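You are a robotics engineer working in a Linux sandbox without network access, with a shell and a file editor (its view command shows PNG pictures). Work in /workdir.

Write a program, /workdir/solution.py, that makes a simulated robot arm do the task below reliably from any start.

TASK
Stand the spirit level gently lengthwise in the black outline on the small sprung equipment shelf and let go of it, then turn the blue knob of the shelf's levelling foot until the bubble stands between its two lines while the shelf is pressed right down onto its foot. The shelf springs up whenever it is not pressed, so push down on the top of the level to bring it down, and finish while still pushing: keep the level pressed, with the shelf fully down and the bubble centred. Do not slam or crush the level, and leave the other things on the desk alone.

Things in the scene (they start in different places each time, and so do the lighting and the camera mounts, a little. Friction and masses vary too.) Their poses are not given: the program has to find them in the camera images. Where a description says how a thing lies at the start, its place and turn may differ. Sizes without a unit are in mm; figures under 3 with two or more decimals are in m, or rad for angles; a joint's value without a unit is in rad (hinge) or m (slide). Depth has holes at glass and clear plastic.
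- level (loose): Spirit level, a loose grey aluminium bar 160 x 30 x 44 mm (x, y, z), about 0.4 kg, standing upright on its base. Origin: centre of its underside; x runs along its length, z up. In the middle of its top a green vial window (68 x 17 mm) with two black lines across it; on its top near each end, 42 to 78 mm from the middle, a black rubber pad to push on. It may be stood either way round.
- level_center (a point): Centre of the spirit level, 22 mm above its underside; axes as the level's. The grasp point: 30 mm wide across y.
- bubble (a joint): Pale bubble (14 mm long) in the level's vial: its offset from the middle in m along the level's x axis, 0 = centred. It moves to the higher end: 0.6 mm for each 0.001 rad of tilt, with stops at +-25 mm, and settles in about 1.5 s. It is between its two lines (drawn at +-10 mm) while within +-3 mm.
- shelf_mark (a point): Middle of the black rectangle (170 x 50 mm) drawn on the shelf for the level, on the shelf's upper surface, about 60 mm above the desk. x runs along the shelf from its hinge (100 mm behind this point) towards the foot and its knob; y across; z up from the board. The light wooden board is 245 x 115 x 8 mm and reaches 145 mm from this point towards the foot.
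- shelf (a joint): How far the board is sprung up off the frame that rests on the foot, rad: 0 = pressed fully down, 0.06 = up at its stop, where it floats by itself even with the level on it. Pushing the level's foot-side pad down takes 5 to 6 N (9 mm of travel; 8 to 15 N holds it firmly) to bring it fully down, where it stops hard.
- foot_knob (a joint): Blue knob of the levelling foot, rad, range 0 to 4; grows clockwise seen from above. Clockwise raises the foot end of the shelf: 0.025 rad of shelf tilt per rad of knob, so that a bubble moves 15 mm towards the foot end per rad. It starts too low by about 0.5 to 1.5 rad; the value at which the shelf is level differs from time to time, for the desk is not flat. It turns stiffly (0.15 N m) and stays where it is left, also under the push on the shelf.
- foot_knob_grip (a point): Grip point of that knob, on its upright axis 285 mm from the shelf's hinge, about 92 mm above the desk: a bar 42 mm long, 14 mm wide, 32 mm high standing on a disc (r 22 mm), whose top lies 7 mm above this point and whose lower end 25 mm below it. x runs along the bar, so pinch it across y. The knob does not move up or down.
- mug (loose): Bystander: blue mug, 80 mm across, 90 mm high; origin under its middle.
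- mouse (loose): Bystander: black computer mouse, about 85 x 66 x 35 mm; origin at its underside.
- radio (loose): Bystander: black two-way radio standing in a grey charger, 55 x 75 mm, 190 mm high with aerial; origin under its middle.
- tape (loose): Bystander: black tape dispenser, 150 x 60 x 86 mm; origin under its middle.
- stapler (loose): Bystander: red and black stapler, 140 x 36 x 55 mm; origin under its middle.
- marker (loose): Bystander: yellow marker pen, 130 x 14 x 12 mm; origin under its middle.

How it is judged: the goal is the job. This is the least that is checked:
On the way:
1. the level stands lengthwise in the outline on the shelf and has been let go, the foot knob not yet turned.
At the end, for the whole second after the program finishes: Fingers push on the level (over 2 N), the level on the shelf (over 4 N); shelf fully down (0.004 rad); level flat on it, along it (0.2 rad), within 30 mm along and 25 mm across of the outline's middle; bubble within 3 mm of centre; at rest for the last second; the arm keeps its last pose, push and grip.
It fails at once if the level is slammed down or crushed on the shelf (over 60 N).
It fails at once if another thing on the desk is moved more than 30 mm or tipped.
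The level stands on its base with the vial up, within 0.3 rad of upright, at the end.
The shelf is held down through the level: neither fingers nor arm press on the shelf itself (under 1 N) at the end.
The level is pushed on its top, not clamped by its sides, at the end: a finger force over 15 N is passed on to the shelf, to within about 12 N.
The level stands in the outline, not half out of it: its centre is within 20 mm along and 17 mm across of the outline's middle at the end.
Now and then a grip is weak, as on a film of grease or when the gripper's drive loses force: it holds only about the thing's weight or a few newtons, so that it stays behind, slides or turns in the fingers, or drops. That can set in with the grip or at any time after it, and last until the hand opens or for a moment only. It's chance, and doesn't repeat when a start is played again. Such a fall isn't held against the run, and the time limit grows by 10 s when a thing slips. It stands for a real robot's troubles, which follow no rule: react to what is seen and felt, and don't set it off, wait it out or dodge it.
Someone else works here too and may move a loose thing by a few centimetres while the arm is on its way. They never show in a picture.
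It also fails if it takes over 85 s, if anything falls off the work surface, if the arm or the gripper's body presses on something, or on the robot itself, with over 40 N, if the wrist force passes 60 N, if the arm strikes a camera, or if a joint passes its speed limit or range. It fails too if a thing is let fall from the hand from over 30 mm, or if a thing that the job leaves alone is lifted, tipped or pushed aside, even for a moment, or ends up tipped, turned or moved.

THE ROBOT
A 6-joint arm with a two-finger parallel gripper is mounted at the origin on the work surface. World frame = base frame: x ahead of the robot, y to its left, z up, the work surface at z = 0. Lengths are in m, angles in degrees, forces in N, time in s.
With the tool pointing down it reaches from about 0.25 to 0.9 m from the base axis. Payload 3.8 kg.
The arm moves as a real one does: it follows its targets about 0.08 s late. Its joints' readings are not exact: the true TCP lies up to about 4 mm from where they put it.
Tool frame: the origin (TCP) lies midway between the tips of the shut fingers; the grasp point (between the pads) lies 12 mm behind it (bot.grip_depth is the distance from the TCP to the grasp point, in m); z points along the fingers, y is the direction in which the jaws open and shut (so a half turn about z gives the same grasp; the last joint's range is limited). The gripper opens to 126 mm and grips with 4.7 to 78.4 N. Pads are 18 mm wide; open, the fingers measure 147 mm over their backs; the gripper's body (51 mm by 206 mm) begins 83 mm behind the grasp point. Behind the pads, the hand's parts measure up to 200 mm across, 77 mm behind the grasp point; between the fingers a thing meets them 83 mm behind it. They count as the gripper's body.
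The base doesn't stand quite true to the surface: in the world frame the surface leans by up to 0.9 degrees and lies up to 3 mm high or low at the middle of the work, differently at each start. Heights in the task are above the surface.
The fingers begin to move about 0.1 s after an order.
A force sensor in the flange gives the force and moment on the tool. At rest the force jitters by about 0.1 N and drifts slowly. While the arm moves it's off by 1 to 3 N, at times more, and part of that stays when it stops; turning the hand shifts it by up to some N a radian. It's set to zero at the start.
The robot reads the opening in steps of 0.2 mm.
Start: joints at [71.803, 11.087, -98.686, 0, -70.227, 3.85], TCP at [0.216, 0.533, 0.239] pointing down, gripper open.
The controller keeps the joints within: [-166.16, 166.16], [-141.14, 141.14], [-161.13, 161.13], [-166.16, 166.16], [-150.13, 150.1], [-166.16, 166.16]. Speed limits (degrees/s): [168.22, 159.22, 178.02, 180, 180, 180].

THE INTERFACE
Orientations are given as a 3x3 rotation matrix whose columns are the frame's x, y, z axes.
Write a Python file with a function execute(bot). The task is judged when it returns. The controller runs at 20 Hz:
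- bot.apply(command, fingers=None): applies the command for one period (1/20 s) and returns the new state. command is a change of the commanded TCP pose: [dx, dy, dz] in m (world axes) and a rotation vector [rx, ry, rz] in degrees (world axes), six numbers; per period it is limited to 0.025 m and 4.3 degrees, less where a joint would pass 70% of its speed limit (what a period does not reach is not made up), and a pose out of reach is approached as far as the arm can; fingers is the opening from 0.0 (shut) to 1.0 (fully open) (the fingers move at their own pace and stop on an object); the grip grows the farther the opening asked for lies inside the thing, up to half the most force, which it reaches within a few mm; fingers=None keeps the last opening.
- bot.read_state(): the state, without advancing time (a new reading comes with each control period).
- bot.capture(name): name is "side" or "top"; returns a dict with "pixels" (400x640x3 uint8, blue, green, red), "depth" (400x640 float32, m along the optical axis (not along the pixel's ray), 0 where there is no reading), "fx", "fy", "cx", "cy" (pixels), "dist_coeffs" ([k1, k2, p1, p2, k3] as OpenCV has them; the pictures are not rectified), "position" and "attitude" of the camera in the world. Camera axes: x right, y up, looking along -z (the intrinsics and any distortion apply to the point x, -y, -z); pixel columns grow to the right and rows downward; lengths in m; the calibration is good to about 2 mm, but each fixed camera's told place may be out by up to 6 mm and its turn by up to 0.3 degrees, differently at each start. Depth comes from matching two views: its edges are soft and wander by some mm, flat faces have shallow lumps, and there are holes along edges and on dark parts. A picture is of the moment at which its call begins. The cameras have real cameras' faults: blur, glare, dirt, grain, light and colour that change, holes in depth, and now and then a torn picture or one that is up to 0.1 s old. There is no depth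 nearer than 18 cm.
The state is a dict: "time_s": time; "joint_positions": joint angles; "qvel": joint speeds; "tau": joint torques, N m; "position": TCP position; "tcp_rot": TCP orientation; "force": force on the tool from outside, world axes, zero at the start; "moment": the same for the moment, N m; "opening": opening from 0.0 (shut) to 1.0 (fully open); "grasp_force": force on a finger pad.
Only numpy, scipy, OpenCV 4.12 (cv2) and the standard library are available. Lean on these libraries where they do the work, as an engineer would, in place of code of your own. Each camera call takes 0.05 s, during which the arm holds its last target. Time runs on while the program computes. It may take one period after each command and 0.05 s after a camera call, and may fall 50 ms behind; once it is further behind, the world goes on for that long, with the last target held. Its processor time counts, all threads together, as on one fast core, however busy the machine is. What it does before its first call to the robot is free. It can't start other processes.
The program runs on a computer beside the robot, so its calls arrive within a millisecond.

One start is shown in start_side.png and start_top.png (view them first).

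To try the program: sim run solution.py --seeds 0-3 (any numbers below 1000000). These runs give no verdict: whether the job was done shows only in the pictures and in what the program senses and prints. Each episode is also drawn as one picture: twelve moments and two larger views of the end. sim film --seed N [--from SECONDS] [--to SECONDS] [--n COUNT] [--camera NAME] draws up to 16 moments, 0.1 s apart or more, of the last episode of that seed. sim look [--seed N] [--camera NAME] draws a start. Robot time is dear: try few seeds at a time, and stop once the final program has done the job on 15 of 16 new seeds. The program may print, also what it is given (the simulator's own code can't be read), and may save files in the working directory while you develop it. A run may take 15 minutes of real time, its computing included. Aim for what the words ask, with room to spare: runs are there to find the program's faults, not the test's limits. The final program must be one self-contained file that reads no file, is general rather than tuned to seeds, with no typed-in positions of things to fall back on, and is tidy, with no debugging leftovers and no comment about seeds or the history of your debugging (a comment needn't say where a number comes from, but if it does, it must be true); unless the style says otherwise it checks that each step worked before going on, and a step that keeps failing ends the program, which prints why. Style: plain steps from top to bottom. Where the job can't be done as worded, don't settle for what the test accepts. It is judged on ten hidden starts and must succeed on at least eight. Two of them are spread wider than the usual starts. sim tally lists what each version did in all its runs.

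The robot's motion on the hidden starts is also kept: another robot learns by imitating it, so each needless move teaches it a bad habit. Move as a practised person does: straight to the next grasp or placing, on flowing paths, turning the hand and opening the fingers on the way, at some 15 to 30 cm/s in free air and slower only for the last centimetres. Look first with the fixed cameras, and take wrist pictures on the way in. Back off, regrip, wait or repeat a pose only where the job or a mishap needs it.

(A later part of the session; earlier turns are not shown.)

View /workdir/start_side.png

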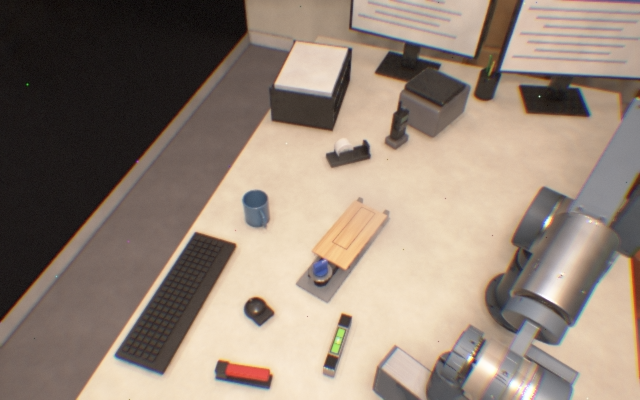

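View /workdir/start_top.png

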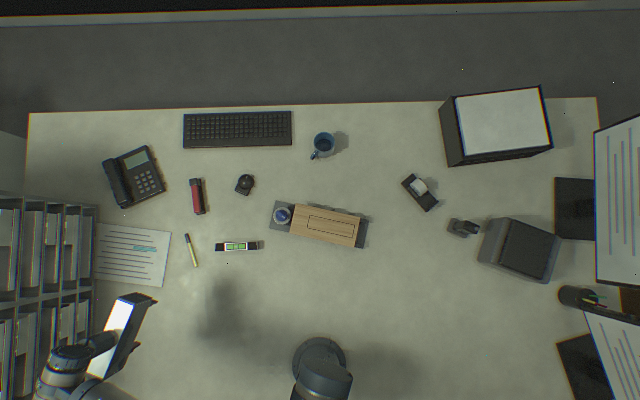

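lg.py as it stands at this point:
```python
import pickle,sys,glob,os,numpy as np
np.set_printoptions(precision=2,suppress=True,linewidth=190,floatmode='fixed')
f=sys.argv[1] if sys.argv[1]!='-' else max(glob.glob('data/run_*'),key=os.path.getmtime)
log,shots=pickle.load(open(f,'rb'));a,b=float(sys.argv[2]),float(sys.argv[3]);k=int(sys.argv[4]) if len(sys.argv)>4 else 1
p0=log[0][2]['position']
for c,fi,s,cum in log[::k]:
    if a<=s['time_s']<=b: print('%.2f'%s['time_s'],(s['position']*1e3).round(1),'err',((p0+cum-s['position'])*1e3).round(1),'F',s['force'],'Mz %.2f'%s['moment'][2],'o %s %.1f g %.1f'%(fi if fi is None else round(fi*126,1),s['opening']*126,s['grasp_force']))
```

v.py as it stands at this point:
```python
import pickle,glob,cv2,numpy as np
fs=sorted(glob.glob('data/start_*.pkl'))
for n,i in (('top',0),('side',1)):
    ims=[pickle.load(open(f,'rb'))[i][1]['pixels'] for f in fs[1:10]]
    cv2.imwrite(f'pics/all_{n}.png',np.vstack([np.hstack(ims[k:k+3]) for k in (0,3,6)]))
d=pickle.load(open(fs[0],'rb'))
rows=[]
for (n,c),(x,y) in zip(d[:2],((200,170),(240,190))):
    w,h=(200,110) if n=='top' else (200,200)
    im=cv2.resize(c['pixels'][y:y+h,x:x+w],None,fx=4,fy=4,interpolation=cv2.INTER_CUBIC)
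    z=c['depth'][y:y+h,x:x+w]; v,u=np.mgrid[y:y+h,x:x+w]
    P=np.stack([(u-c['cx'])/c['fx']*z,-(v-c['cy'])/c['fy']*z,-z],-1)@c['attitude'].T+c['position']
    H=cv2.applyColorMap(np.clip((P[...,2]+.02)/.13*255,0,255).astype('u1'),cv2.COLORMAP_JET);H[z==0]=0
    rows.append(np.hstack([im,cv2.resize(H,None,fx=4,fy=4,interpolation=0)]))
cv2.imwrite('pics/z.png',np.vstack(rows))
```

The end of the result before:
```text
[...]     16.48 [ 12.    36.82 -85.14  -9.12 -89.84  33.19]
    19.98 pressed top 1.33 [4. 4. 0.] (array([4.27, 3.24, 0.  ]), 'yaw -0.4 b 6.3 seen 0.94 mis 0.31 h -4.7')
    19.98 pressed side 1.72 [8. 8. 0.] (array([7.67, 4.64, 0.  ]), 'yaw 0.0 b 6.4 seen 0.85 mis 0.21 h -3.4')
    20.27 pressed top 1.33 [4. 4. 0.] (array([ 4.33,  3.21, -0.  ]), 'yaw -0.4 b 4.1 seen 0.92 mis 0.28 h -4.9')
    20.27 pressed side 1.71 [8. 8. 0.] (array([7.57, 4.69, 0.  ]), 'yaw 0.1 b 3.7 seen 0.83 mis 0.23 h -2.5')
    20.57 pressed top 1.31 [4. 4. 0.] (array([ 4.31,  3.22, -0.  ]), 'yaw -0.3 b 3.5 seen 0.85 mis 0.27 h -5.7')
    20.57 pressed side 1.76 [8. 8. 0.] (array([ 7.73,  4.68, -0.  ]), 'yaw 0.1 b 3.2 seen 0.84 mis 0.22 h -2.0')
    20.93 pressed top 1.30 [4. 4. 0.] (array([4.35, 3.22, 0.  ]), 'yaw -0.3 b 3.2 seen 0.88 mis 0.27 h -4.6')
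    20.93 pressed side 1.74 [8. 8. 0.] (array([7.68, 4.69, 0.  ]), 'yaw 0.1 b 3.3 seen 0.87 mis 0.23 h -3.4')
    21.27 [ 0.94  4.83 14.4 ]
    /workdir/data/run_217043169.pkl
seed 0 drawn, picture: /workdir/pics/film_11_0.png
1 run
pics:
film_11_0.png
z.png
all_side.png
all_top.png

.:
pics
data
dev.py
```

View /workdir/pics/film_11_0.png

```bash
cd /workdir; python3 lg.py - 0 8.3; python3 lg.py - 9.7 14.2 2;  python3 lg.py - 17.2 21.3 2
cat > sh.py <<'E'
import pickle,sys,glob,os,numpy as np,cv2
f=sys.argv[1] if sys.argv[1]!='-' else max(glob.glob('data/run_*'),key=os.path.getmtime)
log,shots=pickle.load(open(f,'rb'))
ts=[]
for n,c,t in shots:
    if not float(sys.argv[2])<=t<=float(sys.argv[3]): continue
    p=min(log,key=lambda l:abs(l[2]['time_s']-t))[2]['position']
    l=(p-c['position'])@c['attitude'];u=int(c['cx']-c['fx']*l[0]/l[2]);v=int(c['cy']+c['fy']*l[1]/l[2])
    im=np.pad(c['pixels'],((200,200),(200,200),(0,0)))[v+135:v+265,u+135:u+265]
    im=cv2.resize(im,None,fx=3,fy=3,interpolation=cv2.INTER_CUBIC);cv2.putText(im,'%s %.2f'%(n,t),(5,20),0,.6,(0,0,255),2);ts.append(im)
ts=ts[:20]
while len(ts)%4: ts.append(ts[0]*0)
cv2.imwrite('pics/z.png',np.vstack([np.hstack(ts[i:i+4]) for i in range(0,len(ts),4)]))
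E
python3 sh.py - 1 20.1
```

View /workdir/pics/z.png

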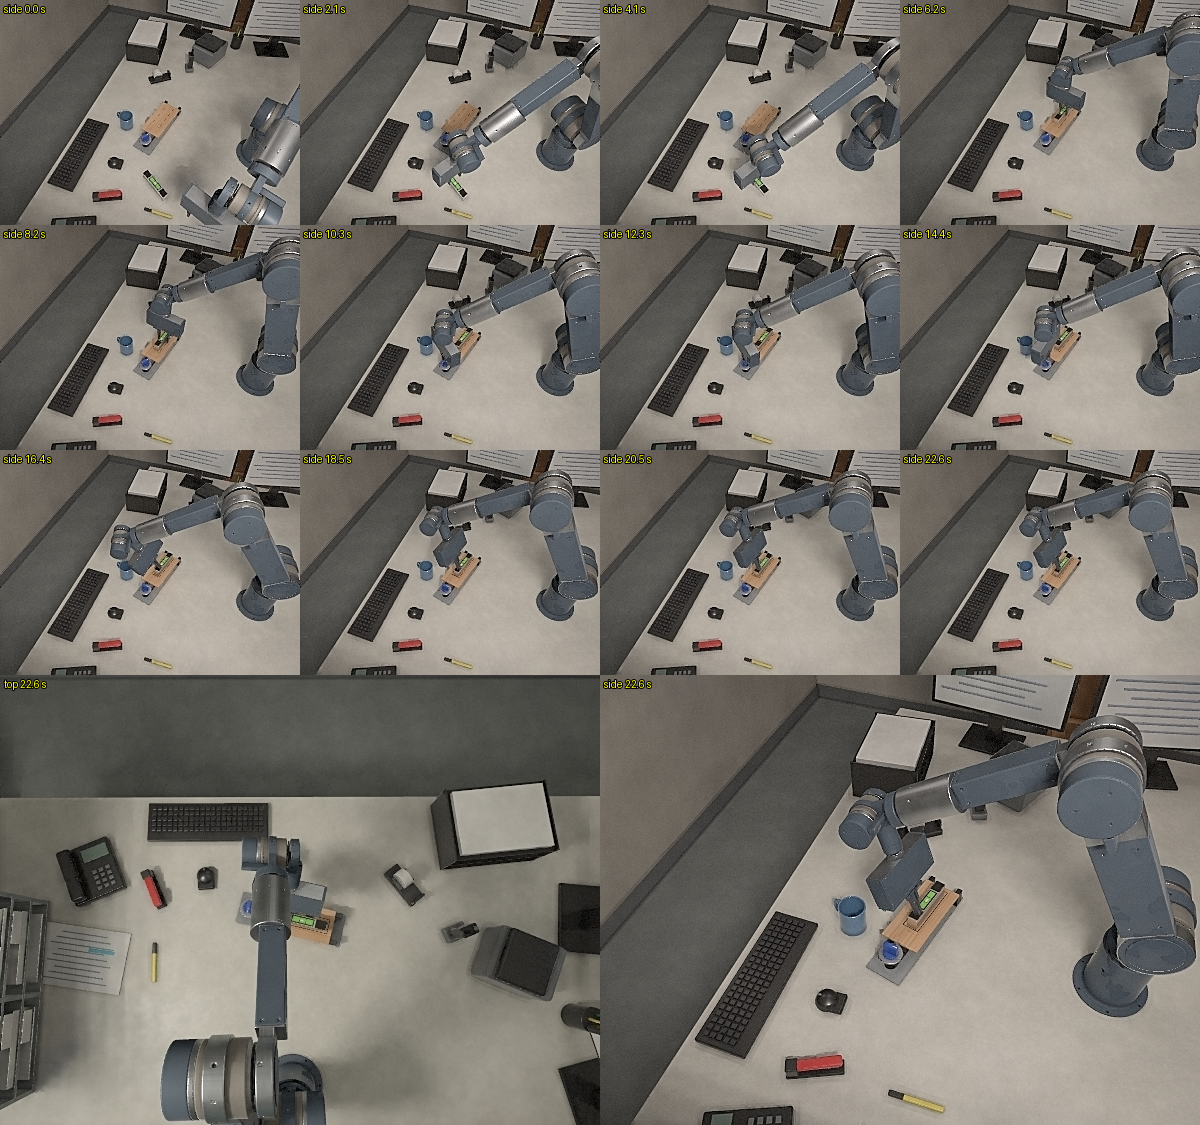

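```text
0.38 [215.80 533.00 238.20] err [ 1.00 -0.70 -0.40] F [-0.13 -0.34 -0.01] Mz 0.00 o 56.0 126.0 g 0.0
0.42 [215.80 533.00 238.20] err [ 2.70 -2.00 -1.00] F [-0.64 -0.14 -0.05] Mz -0.00 o 56.0 126.0 g 0.0
0.47 [216.50 532.70 238.20] err [ 5.40 -4.20 -2.30] F [-0.92  0.17 -1.34] Mz 0.00 o 56.0 121.1 g 0.0
0.53 [218.90 531.90 238.50] err [ 7.80 -6.80 -4.40] F [-1.61  0.53 -0.61] Mz 0.00 o 56.0 112.1 g 0.0
0.57 [223.30 530.30 238.10] err [ 9.40 -9.70 -6.20] F [-1.86  2.34 -0.94] Mz -0.01 o 56.0 101.7 g 0.0
0.62 [229.00 526.60 236.50] err [ 11.10 -11.40  -7.30] F [-1.92  1.10  0.10] Mz -0.01 o 56.0 90.7 g 0.0
0.68 [235.90 521.40 233.90] err [ 12.90 -12.50  -7.90] F [-2.90  1.44  0.17] Mz -0.01 o 56.0 79.6 g 0.0
0.72 [244.10 515.20 230.70] err [ 14.80 -13.60  -8.50] F [-2.37 -0.08 -0.01] Mz -0.01 o 56.0 68.3 g 0.0
0.78 [253.70 508.10 227.00] err [ 16.00 -14.40  -8.80] F [-3.49  1.15  0.71] Mz -0.01 o 56.0 60.4 g 0.0
0.82 [264.20 500.30 223.00] err [ 15.80 -14.10  -8.60] F [-2.81  0.12  0.12] Mz -0.01 o 56.0 57.4 g 0.0
0.88 [275.00 492.20 219.00] err [ 14.30 -12.80  -8.10] F [-2.32  0.42 -0.77] Mz -0.00 o 56.0 56.5 g 0.0
0.93 [285.20 484.50 215.20] err [ 12.80 -11.50  -7.50] F [-2.31 -0.22 -1.67] Mz -0.00 o 56.0 56.3 g 0.0
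0.97 [294.70 477.50 212.10] err [ 11.50 -10.60  -7.40] F [-4.04 -0.18 -0.63] Mz -0.00 o 56.0 56.1 g 0.0
1.02 [303.50 471.30 209.60] err [ 10.60 -10.10  -7.80] F [-1.50  0.99 -0.32] Mz -0.01 o 56.0 56.1 g 0.0
1.07 [311.90 465.60 207.50] err [ 10.00 -10.00  -8.60] F [-4.58  0.93 -0.13] Mz 0.01 o 56.0 56.1 g 0.0
1.12 [320.10 460.10 205.70] err [  9.50 -10.10  -9.60] F [-4.69  0.56 -0.08] Mz -0.00 o 56.0 56.1 g 0.0
1.18 [328.00 454.70 204.10] err [  9.10 -10.30 -10.90] F [-5.01 -1.03 -0.05] Mz 0.00 o 56.0 56.1 g 0.0
1.23 [335.90 449.40 202.30] err [  8.80 -10.50 -11.90] F [-5.50 -0.77  0.03] Mz 0.00 o 56.0 56.1 g 0.0
1.27 [343.70 443.90 200.00] err [  8.60 -10.60 -12.40] F [-6.85 -0.81  0.42] Mz -0.00 o 56.0 56.1 g 0.0
1.32 [351.50 438.40 197.40] err [  8.50 -10.70 -12.60] F [-7.59 -1.07 -0.06] Mz 0.00 o 56.0 56.1 g 0.0
1.38 [359.40 432.60 194.50] err [  8.60 -10.80 -12.70] F [-7.33 -0.22 -1.40] Mz -0.01 o 56.0 56.1 g 0.0
1.43 [367.50 426.80 191.60] err [  8.80 -11.00 -12.80] F [-7.30 -1.82 -1.26] Mz -0.01 o 56.0 56.1 g 0.0
1.48 [375.70 420.80 188.60] err [  9.30 -11.30 -13.00] F [-8.03 -1.78  0.03] Mz -0.02 o 56.0 56.1 g 0.0
1.52 [384.00 414.80 185.40] err [ 10.30 -12.10 -13.30] F [-9.18 -1.71  0.57] Mz -0.01 o 56.0 56.1 g 0.0
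1.57 [393.00 408.10 181.90] err [ 11.60 -12.90 -13.60] F [-9.25 -2.12  0.26] Mz -0.02 o 56.0 56.1 g 0.0
1.62 [402.30 400.50 177.80] err [ 12.90 -13.20 -14.00] F [-8.81 -1.75  1.31] Mz -0.02 o 56.0 56.1 g 0.0
1.68 [412.20 392.30 172.90] err [ 13.40 -12.40 -14.80] F [-9.51 -4.33  0.49] Mz -0.01 o 56.0 56.1 g 0.0
1.73 [422.20 383.90 167.00] err [ 12.90 -10.90 -16.40] F [-8.71 -3.40 -0.07] Mz -0.02 o 56.0 56.1 g 0.0
1.77 [432.10 376.20 160.00] err [ 11.40  -9.30 -18.60] F [-9.42 -3.90  0.31] Mz -0.01 o 56.0 56.1 g 0.0
1.82 [441.50 369.60 151.90] err [  8.70  -7.60 -20.90] F [-8.73 -5.17  0.91] Mz -0.01 o 56.0 56.1 g 0.0
1.88 [450.10 364.60 142.70] err [  5.00  -6.10 -23.20] F [-8.41 -5.68  0.18] Mz -0.01 o 56.0 56.1 g 0.0
1.93 [457.50 361.50 132.80] err [  0.40  -5.00 -24.10] F [-6.80 -4.88  0.25] Mz -0.02 o 56.0 56.1 g 0.0
1.98 [462.40 359.30 122.20] err [ -3.00  -3.80 -22.90] F [-7.86 -5.73  0.11] Mz -0.02 o 56.0 56.1 g 0.0
2.02 [464.50 357.80 111.70] err [ -4.50  -2.60 -20.20] F [-7.61 -4.61 -1.32] Mz -0.02 o 56.0 56.1 g 0.0
2.08 [464.90 356.80 102.30] err [ -4.70  -1.70 -16.80] F [-8.98 -5.37 -0.80] Mz -0.02 o 56.0 56.1 g 0.0
2.12 [464.20 356.50  94.30] err [ -4.00  -1.30 -13.20] F [-9.96 -4.44 -1.10] Mz -0.02 o 56.0 56.1 g 0.0
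2.17 [463.20 356.00  88.00] err [-3.10 -0.80 -9.10] F [-9.82 -4.64 -0.97] Mz -0.02 o 56.0 56.1 g 0.0
2.23 [462.30 355.40  83.50] err [-2.10 -0.30 -5.90] F [-10.19  -5.06  -0.68] Mz -0.02 o 56.0 56.1 g 0.0
2.47 [461.60 355.40  79.90] err [-1.40 -0.30 -3.10] F [-9.28 -4.71 -0.16] Mz -0.02 o None 56.1 g 0.0
2.52 [461.90 355.80  79.70] err [-1.70 -0.60 -5.40] F [-9.21 -5.04  0.47] Mz -0.02 o None 56.1 g 0.0
2.57 [462.30 356.10  78.20] err [-2.10 -0.90 -8.20] F [-8.74 -5.01  1.27] Mz -0.02 o None 56.1 g 0.0
2.62 [462.40 356.30  74.80] err [ -2.30  -1.00 -10.50] F [-9.00 -4.72  1.04] Mz -0.02 o None 56.1 g 0.0
2.67 [462.20 356.20  69.40] err [ -2.10  -0.80 -11.00] F [-9.24 -4.43  0.56] Mz -0.03 o None 56.1 g 0.0
2.72 [461.60 355.70  62.70] err [ -1.50  -0.30 -10.10] F [-9.08 -3.43 -0.67] Mz -0.03 o None 56.1 g 0.0
2.77 [460.80 355.10  55.50] err [-0.80  0.40 -8.80] F [-8.56 -3.58 -0.80] Mz -0.02 o None 56.1 g 0.0
2.82 [460.30 354.60  48.50] err [-0.20  1.00 -7.70] F [-9.08 -4.79  0.14] Mz -0.02 o None 56.1 g 0.0
2.87 [460.00 354.30  42.00] err [ 0.10  1.30 -7.10] F [-9.46 -5.60  0.11] Mz -0.02 o None 56.1 g 0.0
2.92 [460.00 354.30  36.00] err [ 0.10  1.30 -6.80] F [-8.50 -4.49 -0.24] Mz -0.02 o None 56.1 g 0.0
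2.97 [460.00 354.40  30.30] err [-0.00  1.30 -5.30] F [-8.89 -4.30  0.27] Mz -0.03 o None 56.1 g 0.0
3.02 [459.90 354.30  25.40] err [ 0.10  1.40 -3.00] F [-9.54 -5.93 -0.14] Mz -0.03 o None 56.1 g 0.0
3.07 [459.70 354.10  21.90] err [ 0.30  1.60 -0.30] F [-8.48 -4.63 -0.73] Mz -0.02 o None 56.1 g 0.0
3.12 [459.50 354.00  20.10] err [0.50 1.80 1.50] F [-8.84 -5.04 -1.09] Mz -0.02 o 20.0 56.1 g 0.0
3.17 [459.70 354.10  20.00] err [0.30 1.60 1.60] F [-9.22 -5.07 -0.24] Mz -0.01 o 20.0 56.1 g 0.0
3.22 [459.70 354.10  19.90] err [0.30 1.60 1.70] F [-9.25 -5.42 -0.12] Mz -0.02 o 20.0 51.2 g 0.0
3.27 [459.70 354.10  20.00] err [0.30 1.60 1.70] F [-8.94 -5.07  0.24] Mz -0.01 o 20.0 42.2 g 0.0
3.32 [459.70 354.20  20.00] err [0.30 1.60 1.60] F [-9.05 -5.20  0.13] Mz -0.02 o 20.0 31.6 g 0.0
3.37 [459.70 354.30  20.00] err [0.30 1.50 1.60] F [-8.82 -6.15  0.85] Mz -0.03 o 20.0 29.8 g 39.0
3.42 [459.60 354.40  20.00] err [0.40 1.30 1.60] F [-8.71 -5.77  0.68] Mz -0.03 o 20.0 29.8 g 39.0
3.47 [459.50 354.60  20.00] err [0.50 1.10 1.60] F [-9.21 -5.36  0.73] Mz -0.03 o 20.0 29.8 g 39.0
3.52 [459.40 354.70  20.00] err [0.60 1.00 1.60] F [-9.17 -5.38  0.78] Mz -0.03 o 20.0 29.8 g 39.0
3.57 [459.30 354.80  20.00] err [0.70 0.90 1.60] F [-9.09 -5.54  0.94] Mz -0.03 o 20.0 29.8 g 39.0
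3.62 [459.20 354.90  20.00] err [0.80 0.80 1.60] F [-9.15 -5.46  0.75] Mz -0.04 o 20.0 29.8 g 39.0
3.67 [459.20 355.00  20.00] err [0.80 0.80 1.60] F [-8.93 -5.55  0.65] Mz -0.04 o 20.0 29.8 g 39.0
3.72 [459.20 355.00  20.00] err [0.80 0.80 3.10] F [-9.29 -4.37 -3.85] Mz -0.02 o None 29.8 g 39.0
3.77 [459.40 355.20  20.70] err [0.60 0.50 4.50] F [-9.27 -5.06 -3.97] Mz -0.02 o None 29.8 g 39.0
3.82 [459.90 355.70  22.20] err [0.10 0.00 7.20] F [-8.03 -4.91 -5.04] Mz -0.02 o None 29.8 g 39.0
3.87 [459.60 355.40  25.30] err [ 0.40  0.20 10.10] F [-8.55 -4.22 -5.50] Mz -0.03 o None 29.8 g 39.0
3.92 [458.20 354.20  30.00] err [ 1.90  1.30 13.10] F [-8.97 -4.19 -5.82] Mz -0.02 o None 29.8 g 39.0
3.97 [456.90 353.10  36.70] err [ 3.20  2.30 16.00] F [-9.89 -5.25 -6.28] Mz -0.02 o None 29.8 g 39.0
4.02 [456.40 352.80  45.70] err [ 3.70  2.50 18.20] F [-10.08  -3.80  -4.88] Mz -0.02 o None 29.8 g 39.0
4.07 [456.60 353.10  56.60] err [ 3.50  2.10 20.20] F [-9.26 -5.27 -3.86] Mz -0.03 o None 29.8 g 39.0
4.12 [456.90 353.40  69.20] err [ 3.30  1.60 21.50] F [-8.42 -5.96 -4.73] Mz -0.01 o None 29.8 g 39.0
4.17 [457.10 353.70  83.00] err [ 3.20  1.00 21.50] F [-9.68 -6.12 -4.65] Mz -0.02 o None 29.8 g 39.0
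4.22 [457.40 354.00  97.40] err [ 3.30 -1.40 19.60] F [-8.52 -5.78 -2.75] Mz -0.02 o None 29.8 g 39.0
4.27 [457.70 354.40 111.30] err [ 3.80 -5.60 15.80] F [-9.39 -4.75 -2.83] Mz -0.02 o None 29.8 g 39.0
4.32 [458.30 353.50 123.60] err [  4.30 -10.40  11.50] F [-9.99 -2.74 -2.54] Mz -0.02 o None 29.8 g 39.0
4.37 [459.40 350.20 133.50] err [  4.80 -14.50   7.70] F [-10.54  -2.55  -2.87] Mz -0.02 o None 29.8 g 39.0
4.42 [461.20 344.30 141.20] err [  4.80 -18.10   4.20] F [-11.55  -2.80  -3.43] Mz -0.02 o None 29.8 g 39.0
4.47 [465.10 336.50 147.60] err [  3.40 -22.00   0.10] F [-9.46 -1.56 -3.00] Mz -0.01 o None 29.8 g 39.0
4.52 [469.10 326.00 151.50] err [  2.00 -24.90  -3.40] F [-8.82 -2.25 -2.66] Mz -0.01 o None 29.8 g 39.0
4.57 [472.20 313.10 152.80] err [  1.70 -25.60  -4.90] F [-7.66 -2.18 -3.12] Mz -0.00 o None 29.8 g 39.0
4.62 [474.20 298.50 152.30] err [  2.50 -24.60  -4.60] F [-8.79 -3.72 -3.29] Mz -0.01 o None 29.8 g 39.0
4.67 [475.70 283.30 151.30] err [  3.70 -23.00  -3.70] F [-8.61 -4.28 -4.69] Mz -0.01 o None 29.8 g 39.0
4.72 [477.40 268.40 150.40] err [  4.80 -21.80  -3.00] F [-9.00 -3.68 -3.77] Mz -0.00 o None 29.8 g 39.0
4.77 [479.40 254.00 149.90] err [  5.50 -21.00  -2.60] F [-9.72 -3.98 -3.23] Mz 0.00 o None 29.8 g 39.0
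4.82 [481.80 240.10 149.70] err [  5.80 -20.70  -2.50] F [-7.77 -2.67 -4.43] Mz 0.01 o None 29.8 g 39.0
4.87 [484.90 226.60 149.60] err [  5.50 -20.80  -2.60] F [-7.16 -2.32 -3.32] Mz 0.00 o None 29.8 g 39.0
4.92 [487.90 213.10 149.60] err [  5.30 -20.90  -2.70] F [-6.17 -1.15 -3.05] Mz 0.00 o None 29.8 g 39.0
4.97 [490.80 199.50 149.50] err [  5.10 -21.00  -2.80] F [-6.31 -1.22 -2.76] Mz 0.00 o None 29.8 g 39.0
5.02 [493.60 185.90 149.40] err [  5.10 -21.00  -2.90] F [-5.61 -1.41 -3.76] Mz 0.01 o None 29.8 g 39.0
5.07 [496.40 172.30 149.30] err [  5.00 -21.00  -2.90] F [-5.79 -1.28 -4.99] Mz 0.01 o None 29.8 g 39.0
5.12 [499.20 158.70 149.10] err [  5.00 -21.10  -2.90] F [-6.50 -0.27 -3.99] Mz 0.01 o None 29.8 g 39.0
5.17 [502.00 145.10 149.00] err [  4.90 -21.10  -2.90] F [-5.81 -2.17 -4.43] Mz 0.02 o None 29.8 g 39.0
5.22 [504.80 131.50 148.80] err [  4.90 -21.10  -2.90] F [-3.14 -0.96 -2.95] Mz 0.01 o None 29.8 g 39.0
5.27 [507.60 117.90 148.70] err [  4.80 -21.10  -2.90] F [-3.18 -0.92 -3.43] Mz 0.01 o None 29.8 g 39.0
5.32 [510.40 104.30 148.60] err [  4.70 -21.10  -2.90] F [-3.40  0.36 -5.15] Mz 0.01 o None 29.8 g 39.0
5.37 [513.10  90.70 148.50] err [  4.80 -21.10  -3.00] F [-3.30  0.76 -2.80] Mz 0.00 o None 29.8 g 39.0
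5.42 [515.30  76.90 148.50] err [  5.40 -21.00  -3.10] F [-3.48  1.25 -4.86] Mz 0.01 o None 29.8 g 39.0
5.47 [517.10  63.20 148.40] err [  6.30 -20.80  -3.20] F [-3.12  0.80 -3.21] Mz 0.00 o None 29.8 g 39.0
5.52 [518.80  49.50 148.50] err [  7.30 -20.70  -3.40] F [-3.50 -0.60 -1.85] Mz 0.01 o None 29.8 g 39.0
5.57 [521.30  35.90 148.60] err [  7.60 -20.80  -3.70] F [-2.95 -0.32 -2.66] Mz 0.00 o None 29.8 g 39.0
5.62 [524.40  22.40 148.80] err [  7.30 -20.90  -4.20] F [-2.76  1.09 -3.04] Mz 0.01 o None 29.8 g 39.0
5.67 [527.80   8.90 148.80] err [  6.40 -19.80  -6.20] F [ 0.07  0.56 -1.87] Mz -0.01 o None 29.8 g 39.0
5.72 [530.80  -4.10 148.00] err [  5.50 -17.00  -9.30] F [-0.20 -1.28 -1.63] Mz -0.01 o None 29.8 g 39.0
5.77 [533.00 -15.60 145.60] err [  4.90 -13.30 -12.40] F [-1.45 -1.28 -1.94] Mz -0.00 o None 29.8 g 39.0
5.82 [535.50 -24.90 141.30] err [  3.50  -9.60 -15.20] F [-1.14 -1.36 -1.45] Mz -0.01 o None 29.8 g 39.0
5.87 [537.70 -31.90 134.80] err [  2.10  -6.30 -17.20] F [-1.51 -1.67 -2.04] Mz 0.00 o None 29.8 g 39.0
5.92 [540.30 -36.60 127.10] err [ -0.20  -3.10 -17.00] F [-0.64 -1.76 -2.25] Mz 0.01 o None 29.8 g 39.0
5.97 [542.60 -39.20 118.90] err [ -2.40  -0.90 -14.80] F [ 0.54 -0.74 -1.60] Mz -0.01 o None 29.8 g 39.0
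6.02 [542.90 -40.00 110.70] err [ -2.80  -0.10 -10.90] F [-0.79  0.18 -3.47] Mz 0.00 o None 29.8 g 39.0
6.07 [541.70 -39.90 103.70] err [-1.60 -0.20 -5.90] F [-0.69  1.07 -4.18] Mz -0.00 o None 29.8 g 39.0
6.12 [540.10 -39.80  98.90] err [ 0.10 -0.20 -2.60] F [-1.79  0.53 -4.67] Mz 0.01 o None 29.8 g 39.0
6.27 [539.40 -39.90  95.80] err [ 0.70 -0.20  0.50] F [-1.16 -0.03 -3.45] Mz 0.01 o None 29.8 g 39.0
6.32 [539.50 -39.90  95.80] err [ 0.60 -0.20  0.40] F [-0.99  0.32 -3.12] Mz 0.00 o None 29.8 g 39.0
6.37 [539.60 -39.90  95.80] err [ 0.60 -0.20 -0.30] F [-1.32  0.35 -3.20] Mz 0.00 o None 29.8 g 39.0
6.42 [540.00 -39.90  95.80] err [ 0.20 -0.10 -1.00] F [-1.66  0.41 -3.40] Mz 0.01 o None 29.8 g 39.0
6.47 [540.50 -39.90  95.80] err [-0.40 -0.10 -1.80] F [-1.76  0.42 -2.90] Mz 0.01 o None 29.8 g 39.0
6.52 [541.10 -40.00  95.80] err [-0.90 -0.10 -2.60] F [-1.77  0.17 -3.20] Mz 0.01 o None 29.8 g 39.0
6.57 [541.60 -40.00  95.80] err [-1.40 -0.00 -3.30] F [-1.89  0.07 -3.10] Mz 0.01 o None 29.8 g 39.0
6.62 [541.80 -40.00  95.30] err [-1.70  0.00 -3.50] F [-1.48  0.91 -2.72] Mz 0.01 o None 29.8 g 39.0
6.67 [541.50 -40.00  94.20] err [-1.30  0.00 -3.20] F [-1.02  0.70 -3.02] Mz 0.00 o None 29.8 g 39.0
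6.72 [541.00 -40.00  92.90] err [-0.80  0.00 -2.60] F [-1.31  0.51 -3.08] Mz 0.00 o None 29.8 g 39.0
6.77 [540.50 -40.00  91.70] err [-0.40  0.00 -2.10] F [-1.79  0.23 -3.60] Mz 0.01 o None 29.8 g 39.0
6.82 [540.30 -40.10  90.50] err [-0.10  0.10 -1.70] F [-1.72  0.45 -3.62] Mz 0.01 o None 29.8 g 39.0
6.87 [540.20 -40.10  89.60] err [-0.00  0.10 -1.50] F [-1.78  0.99 -3.19] Mz 0.01 o None 29.8 g 39.0
6.92 [540.20 -40.10  88.70] err [-0.00  0.10 -1.40] F [-1.91  0.72 -2.68] Mz 0.00 o None 29.8 g 39.0
6.97 [540.20 -40.10  87.90] err [-0.10  0.10 -1.40] F [-1.87  0.35 -2.91] Mz 0.01 o None 29.8 g 39.0
7.02 [540.20 -40.10  87.20] err [-0.10  0.10 -1.40] F [-1.66 -0.64 -3.21] Mz 0.01 o None 29.8 g 39.0
7.07 [540.20 -39.70  86.40] err [-0.10 -0.20 -1.40] F [-1.83  0.56 -3.07] Mz 0.01 o None 29.8 g 39.0
7.12 [540.20 -39.70  85.60] err [-0.10 -0.20 -1.40] F [-1.64  0.82 -2.75] Mz 0.01 o None 29.8 g 39.0
7.17 [540.20 -39.70  84.90] err [-0.10 -0.20 -1.30] F [-1.35  0.95 -2.32] Mz 0.01 o None 29.8 g 39.0
7.22 [540.20 -39.80  84.10] err [-0.00 -0.20 -1.30] F [-1.40  1.04 -3.16] Mz 0.01 o None 29.8 g 39.0
7.27 [540.20 -39.80  83.40] err [-0.00 -0.10 -1.30] F [-1.42  0.96 -3.28] Mz 0.00 o None 29.8 g 39.0
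7.32 [540.20 -39.80  82.60] err [-0.00 -0.10 -1.30] F [-1.06  0.15 -3.25] Mz 0.00 o None 29.8 g 39.0
7.37 [540.10 -39.80  81.80] err [-0.00 -0.10 -1.30] F [-1.28  0.43 -3.19] Mz 0.01 o None 29.8 g 39.0
7.42 [540.20 -39.80  81.10] err [-0.10 -0.00 -1.30] F [-1.87 -0.32 -1.39] Mz 0.01 o None 29.8 g 39.0
7.47 [540.30 -39.90  80.50] err [-0.20 -0.00 -1.50] F [-1.86 -0.13  1.95] Mz 0.00 o None 29.8 g 39.0
7.52 [540.50 -39.90  80.00] err [-0.40 -0.00 -1.00] F [-1.33  1.57  3.80] Mz 0.01 o None 29.8 g 39.0
7.57 [540.60 -39.90  79.80] err [-0.50 -0.00 -0.70] F [-1.28  2.05  4.90] Mz 0.01 o None 29.8 g 39.0
7.62 [540.60 -39.90  79.70] err [-0.50 -0.00 -0.70] F [-1.46  2.04  5.16] Mz 0.01 o None 29.8 g 39.0
7.67 [540.60 -39.90  79.70] err [-0.50 -0.00 -0.70] F [-1.35  2.10  4.67] Mz 0.00 o None 29.8 g 39.0
7.72 [540.60 -39.90  79.70] err [-0.50 -0.00 -0.70] F [-1.14  2.11  5.02] Mz 0.01 o None 29.8 g 39.0
7.77 [540.60 -39.90  79.70] err [-0.50 -0.00 -0.70] F [-1.28  1.94  4.95] Mz 0.01 o None 29.8 g 39.0
7.82 [540.60 -39.90  79.70] err [-0.50 -0.00 -0.70] F [-1.34  2.21  5.00] Mz 0.01 o 50.0 29.8 g 39.0
7.87 [540.60 -39.90  79.70] err [-0.50  0.00 -0.70] F [-1.38  1.97  4.98] Mz 0.01 o 50.0 29.8 g 39.0
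7.92 [540.40 -39.90  79.60] err [-0.30  0.00 -0.50] F [-0.86  1.34  0.30] Mz -0.00 o 50.0 34.6 g 0.0
7.97 [539.90 -39.90  79.30] err [ 0.20 -0.00 -0.30] F [-1.36  0.34  0.15] Mz 0.00 o 50.0 43.4 g 0.0
8.02 [539.60 -39.90  79.10] err [ 0.50 -0.00 -0.10] F [-1.14  0.23  0.59] Mz 0.00 o 50.0 47.8 g 0.0
8.07 [539.50 -39.90  79.00] err [ 0.60 -0.00  0.00] F [-1.01  0.61  0.58] Mz 0.00 o 50.0 49.1 g 0.0
8.12 [539.50 -39.90  79.00] err [ 0.60 -0.00 -0.00] F [-0.94  0.70  0.56] Mz -0.00 o 50.0 49.6 g 0.0
8.17 [539.50 -39.90  79.00] err [ 0.70 -0.00  0.00] F [-0.95  0.63  0.47] Mz -0.00 o 50.0 49.8 g 0.0
8.22 [539.50 -39.90  79.00] err [ 0.60 -0.00  1.10] F [-0.97  0.53  0.64] Mz 0.00 o 40.0 50.1 g 0.0
8.27 [539.50 -39.90  79.00] err [ 0.70 -0.10  3.40] F [-0.93  0.84  0.57] Mz -0.00 o 40.0 50.1 g 0.0
9.94 [583.80 139.80  82.80] err [0.30 1.10 0.20] F [ 2.53 -0.96  0.46] Mz -0.02 o None 39.9 g 0.0
10.04 [583.80 140.30  82.90] err [0.30 0.60 0.20] F [ 1.97 -0.80  0.40] Mz -0.02 o 40.0 39.9 g 0.0
10.14 [583.70 140.70  82.90] err [0.30 0.20 0.20] F [ 2.41 -0.38  0.38] Mz -0.02 o 38.0 39.9 g 0.0
10.24 [583.70 140.90  82.90] err [0.30 0.10 0.20] F [ 2.61 -0.79  0.51] Mz -0.02 o 36.0 38.5 g 0.0
10.34 [583.70 140.90  82.90] err [0.40 0.00 0.20] F [ 2.66 -0.91  0.31] Mz -0.02 o 34.0 36.5 g 0.0
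10.44 [583.70 140.90  82.90] err [0.40 0.00 0.20] F [ 2.58 -0.73  0.56] Mz -0.02 o 32.0 34.6 g 0.0
10.54 [583.70 140.90  82.90] err [0.40 0.10 0.20] F [ 2.70 -0.77  0.36] Mz -0.02 o 30.0 32.5 g 0.0
10.64 [583.70 140.90  82.90] err [0.40 0.10 0.20] F [ 2.43 -0.95  0.25] Mz -0.02 o 28.0 30.5 g 0.0
10.74 [583.70 140.90  82.90] err [0.50 0.10 0.20] F [ 2.65 -0.99  0.40] Mz -0.01 o 26.0 28.6 g 0.0
10.84 [583.70 140.90  82.90] err [0.50 0.10 0.20] F [ 2.73 -0.80  0.37] Mz -0.02 o 24.0 26.5 g 0.0
10.94 [583.70 140.90  82.90] err [0.50 0.10 0.20] F [ 2.69 -0.94  0.45] Mz -0.02 o 22.0 24.5 g 0.0
11.04 [583.70 140.90  82.90] err [0.50 0.20 0.20] F [ 2.49 -0.77  0.41] Mz -0.02 o 20.0 22.6 g 0.0
11.14 [583.70 140.90  82.90] err [0.50 0.20 0.20] F [ 2.28 -1.03  0.55] Mz -0.01 o 18.0 20.5 g 0.0
11.24 [583.70 140.90  82.90] err [0.50 0.20 0.20] F [ 2.64 -0.81  0.16] Mz -0.02 o 16.0 18.5 g 0.0
11.34 [583.70 140.90  82.90] err [0.60 0.20 0.20] F [ 2.57 -0.66  0.26] Mz -0.02 o 14.0 16.6 g 0.0
11.44 [584.20 140.50  82.90] err [0.30 0.50 0.10] F [ 6.38 -5.44 -3.05] Mz -0.07 o 12.0 14.5 g 2.9
11.54 [584.30 140.40  82.90] err [0.60 0.20 0.10] F [ 7.09 -5.95 -4.90] Mz -0.14 o 10.0 13.8 g 38.7
11.64 [584.30 140.40  82.90] err [ 1.10 -0.30  0.10] F [ 6.84 -6.07 -4.68] Mz -0.14 o 8.0 13.8 g 38.7
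11.74 [584.30 140.40  82.90] err [ 1.50 -0.80  0.10] F [ 7.07 -5.90 -4.88] Mz -0.13 o 8.0 13.8 g 38.7
11.84 [584.30 140.50  82.90] err [ 2.00 -1.30  0.10] F [ 5.78 -6.55 -6.54] Mz -0.14 o 8.0 13.8 g 38.7
12.10 [584.40 140.50  83.00] err [ 2.30 -1.90  0.00] F [ 4.49 -7.00 -8.92] Mz -0.14 o None 13.8 g 38.7
12.20 [584.40 140.50  83.00] err [ 2.50 -2.50  0.00] F [ 4.63 -6.66 -8.81] Mz 0.14 o None 13.8 g 38.6
12.30 [584.40 140.50  83.00] err [ 2.70 -3.10  0.00] F [ 3.98 -4.91 -9.43] Mz 0.17 o None 13.8 g 38.7
12.40 [584.30 140.50  83.00] err [ 2.90 -3.40  0.00] F [ 2.61 -3.86 -9.03] Mz 0.17 o None 13.8 g 38.7
12.50 [584.30 140.50  83.00] err [ 2.90 -3.70  0.00] F [ 2.68 -1.55 -7.31] Mz 0.17 o None 13.8 g 38.7
12.60 [584.30 140.60  82.90] err [ 3.00 -3.70  0.00] F [ 1.13  0.87 -5.98] Mz 0.17 o None 13.8 g 38.7
12.70 [584.20 140.60  82.90] err [ 2.80 -3.60  0.00] F [-1.93  1.56 -3.79] Mz 0.17 o None 13.8 g 38.9
12.80 [584.20 140.60  82.90] err [ 2.30 -3.30  0.00] F [-3.49  6.05 -3.00] Mz 0.16 o None 13.8 g 38.9
12.90 [584.10 140.70  82.90] err [ 1.70 -2.60  0.10] F [-5.73  8.82 -1.72] Mz 0.17 o None 13.8 g 39.0
13.00 [584.10 140.80  83.00] err [ 0.90 -1.60  0.10] F [-6.48 12.45 -0.48] Mz 0.17 o None 13.8 g 39.1
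13.10 [584.10 141.00  83.00] err [ 0.00 -0.40  0.10] F [-4.26  6.39 -1.79] Mz 0.15 o None 13.8 g 39.1
13.20 [584.00 141.30  83.00] err [-0.40 -0.50  0.10] F [-0.87 -5.91 -1.50] Mz 0.13 o None 13.8 g 39.1
13.30 [584.00 141.30  83.00] err [-0.80 -0.90  0.10] F [-0.79 -3.17 -2.72] Mz 0.13 o None 13.8 g 39.1
13.40 [584.00 141.40  83.00] err [-1.10 -1.10  0.10] F [-1.67 -0.14 -2.66] Mz 0.12 o None 13.8 g 39.1
13.50 [584.00 141.40  82.90] err [-1.50 -1.00  0.10] F [-0.01  2.14 -0.80] Mz 0.11 o None 13.8 g 39.1
13.60 [584.00 141.40  82.90] err [-1.60 -0.80  0.10] F [1.84 2.77 0.99] Mz 0.10 o None 13.8 g 39.1
13.70 [584.00 141.40  82.90] err [-1.60 -0.80  0.10] F [2.08 2.68 0.76] Mz 0.10 o None 13.8 g 39.1
13.80 [584.00 141.40  82.90] err [-1.60 -0.80  0.10] F [1.89 2.64 0.79] Mz 0.10 o 40.0 13.8 g 39.1
13.90 [584.00 141.30  82.90] err [-1.60 -0.70  0.10] F [ 5.95 -6.24 -0.32] Mz -0.09 o 40.0 18.7 g 0.0
14.00 [584.00 141.20  82.90] err [-1.60 -0.70  0.10] F [ 6.43 -6.95 -0.01] Mz -0.09 o 40.0 35.5 g 0.0
14.10 [583.10 141.00  82.80] err [-0.70 -0.40  1.00] F [ 5.90 -7.16 -0.03] Mz -0.09 o None 39.5 g 0.0
14.20 [583.50 141.10  84.70] err [-0.90 -0.50  5.60] F [ 6.27 -7.28 -0.80] Mz -0.08 o None 39.9 g 0.0
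17.27 [546.10  16.30 125.20] err [ 0.50  3.20 -0.20] F [ 5.68 -8.14 -3.54] Mz 0.00 o None 0.5 g 0.0
17.38 [546.50  17.60 125.00] err [ 0.10  1.90 -1.10] F [ 5.53 -8.46 -3.43] Mz -0.00 o None 0.5 g 0.0
17.48 [547.10  18.50 124.80] err [-0.50  0.90 -1.80] F [ 5.22 -8.37 -3.62] Mz 0.01 o None 0.5 g 0.0
17.57 [547.70  19.10 124.50] err [-1.20  0.40 -2.50] F [ 4.80 -8.42 -4.05] Mz 0.00 o None 0.5 g 0.0
17.68 [548.10  19.30 124.20] err [-1.60  0.10 -3.20] F [ 4.82 -8.30 -3.85] Mz 0.00 o None 0.5 g 0.0
17.77 [547.70  19.40 123.30] err [-1.20  0.10 -3.40] F [ 5.31 -7.46 -2.63] Mz -0.01 o None 0.5 g 0.3
17.88 [547.40  19.60 121.80] err [-0.90 -0.10 -2.60] F [ 6.10 -6.59 -0.29] Mz -0.08 o None 0.5 g 1.6
17.98 [547.10  19.60 120.50] err [-0.50 -0.10 -1.60] F [ 6.04 -6.68  1.20] Mz -0.09 o None 0.5 g 1.8
18.07 [546.80  19.60 119.60] err [-0.30 -0.10 -1.10] F [ 6.71 -6.29  1.45] Mz -0.11 o None 0.5 g 1.9
18.18 [546.70  19.60 119.00] err [-0.20 -0.10 -0.90] F [ 6.73 -6.41  0.98] Mz -0.11 o None 0.5 g 2.0
18.27 [546.60  19.60 118.50] err [-0.10 -0.10 -0.80] F [ 6.15 -6.63  1.15] Mz -0.12 o None 0.5 g 2.1
18.38 [546.60  19.60 118.00] err [-0.10 -0.10 -0.70] F [ 6.14 -6.68  1.69] Mz -0.11 o None 0.5 g 2.1
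18.48 [546.60  19.60 117.60] err [-0.00 -0.10 -0.70] F [ 6.48 -6.84  1.86] Mz -0.12 o None 0.5 g 2.2
18.57 [546.50  19.60 117.10] err [-0.00 -0.00 -0.70] F [ 6.23 -6.66  2.46] Mz -0.13 o None 0.5 g 2.2
18.68 [546.50  19.60 116.70] err [-0.00 -0.00 -0.60] F [ 6.25 -6.30  2.02] Mz -0.13 o None 0.5 g 2.3
18.77 [546.50  19.60 116.30] err [-0.00 -0.00 -0.60] F [ 5.83 -6.30  1.84] Mz -0.12 o None 0.5 g 2.4
18.88 [546.50  19.60 115.90] err [-0.00 -0.00 -0.60] F [ 6.00 -6.45  1.88] Mz -0.13 o None 0.5 g 2.4
18.98 [546.50  19.60 115.50] err [-0.00 -0.00 -0.60] F [ 5.98 -6.77  1.94] Mz -0.13 o None 0.5 g 2.5
19.07 [546.50  19.50 115.10] err [-0.00 -0.00 -0.60] F [ 6.41 -6.93  2.10] Mz -0.14 o None 0.5 g 2.5
19.18 [546.50  19.50 114.70] err [-0.00  0.00 -0.60] F [ 6.19 -5.86  2.35] Mz -0.14 o None 0.5 g 2.6
19.27 [546.50  19.50 114.30] err [-0.00  0.00 -0.70] F [ 6.14 -5.90  2.41] Mz -0.14 o None 0.5 g 2.6
19.38 [546.50  19.50 114.00] err [-0.00  0.00 -0.70] F [ 5.66 -6.09  1.97] Mz -0.14 o None 0.5 g 2.7
19.48 [546.60  19.50 113.60] err [-0.00  0.00 -0.70] F [ 6.01 -5.95  2.24] Mz -0.15 o None 0.5 g 2.8
19.57 [546.60  19.50 113.20] err [-0.00  0.00 -0.70] F [ 6.65 -5.52  2.88] Mz -0.16 o None 0.5 g 2.8
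19.68 [546.60  19.50 112.80] err [-0.00  0.00 -0.70] F [ 6.21 -5.36  3.86] Mz -0.17 o None 0.5 g 3.3
19.77 [546.60  19.50 112.60] err [-0.10  0.00 -0.90] F [ 6.23 -4.96  6.38] Mz -0.21 o None 0.5 g 4.4
19.88 [546.60  19.50 112.50] err [-0.10  0.00 -1.20] F [ 5.99 -4.80  8.28] Mz -0.23 o None 0.5 g 5.4
19.98 [546.70  19.50 112.30] err [-0.20  0.00 -1.40] F [ 6.19 -4.61 10.36] Mz -0.25 o None 0.5 g 6.4
20.18 [546.70  19.50 112.20] err [-0.20  0.00 -1.30] F [ 6.64 -3.89 11.83] Mz -0.27 o None 0.5 g 7.0
20.27 [546.70  19.50 112.20] err [-0.20  0.00 -1.30] F [ 6.24 -4.03 11.60] Mz -0.28 o None 0.5 g 7.0
20.48 [546.70  19.50 112.20] err [-0.20  0.00 -1.30] F [ 6.45 -3.90 11.67] Mz -0.27 o None 0.5 g 7.0
20.57 [546.70  19.50 112.20] err [-0.20  0.00 -1.30] F [ 6.53 -3.95 11.58] Mz -0.27 o None 0.5 g 7.0
20.82 [546.70  19.50 112.20] err [-0.20  0.00 -1.30] F [ 6.32 -4.14 11.64] Mz -0.28 o None 0.5 g 7.0
20.93 [546.70  19.50 112.20] err [-0.20  0.00 -1.30] F [ 6.32 -3.77 11.52] Mz -0.27 o None 0.5 g 7.0
21.18 [546.70  19.50 112.20] err [-0.20  0.00 -1.30] F [ 6.16 -3.91 11.68] Mz -0.27 o None 0.5 g 7.0
21.27 [546.70  19.50 112.20] err [-0.20  0.00 -1.30] F [ 6.42 -3.76 11.66] Mz -0.27 o None 0.5 g 7.0
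```

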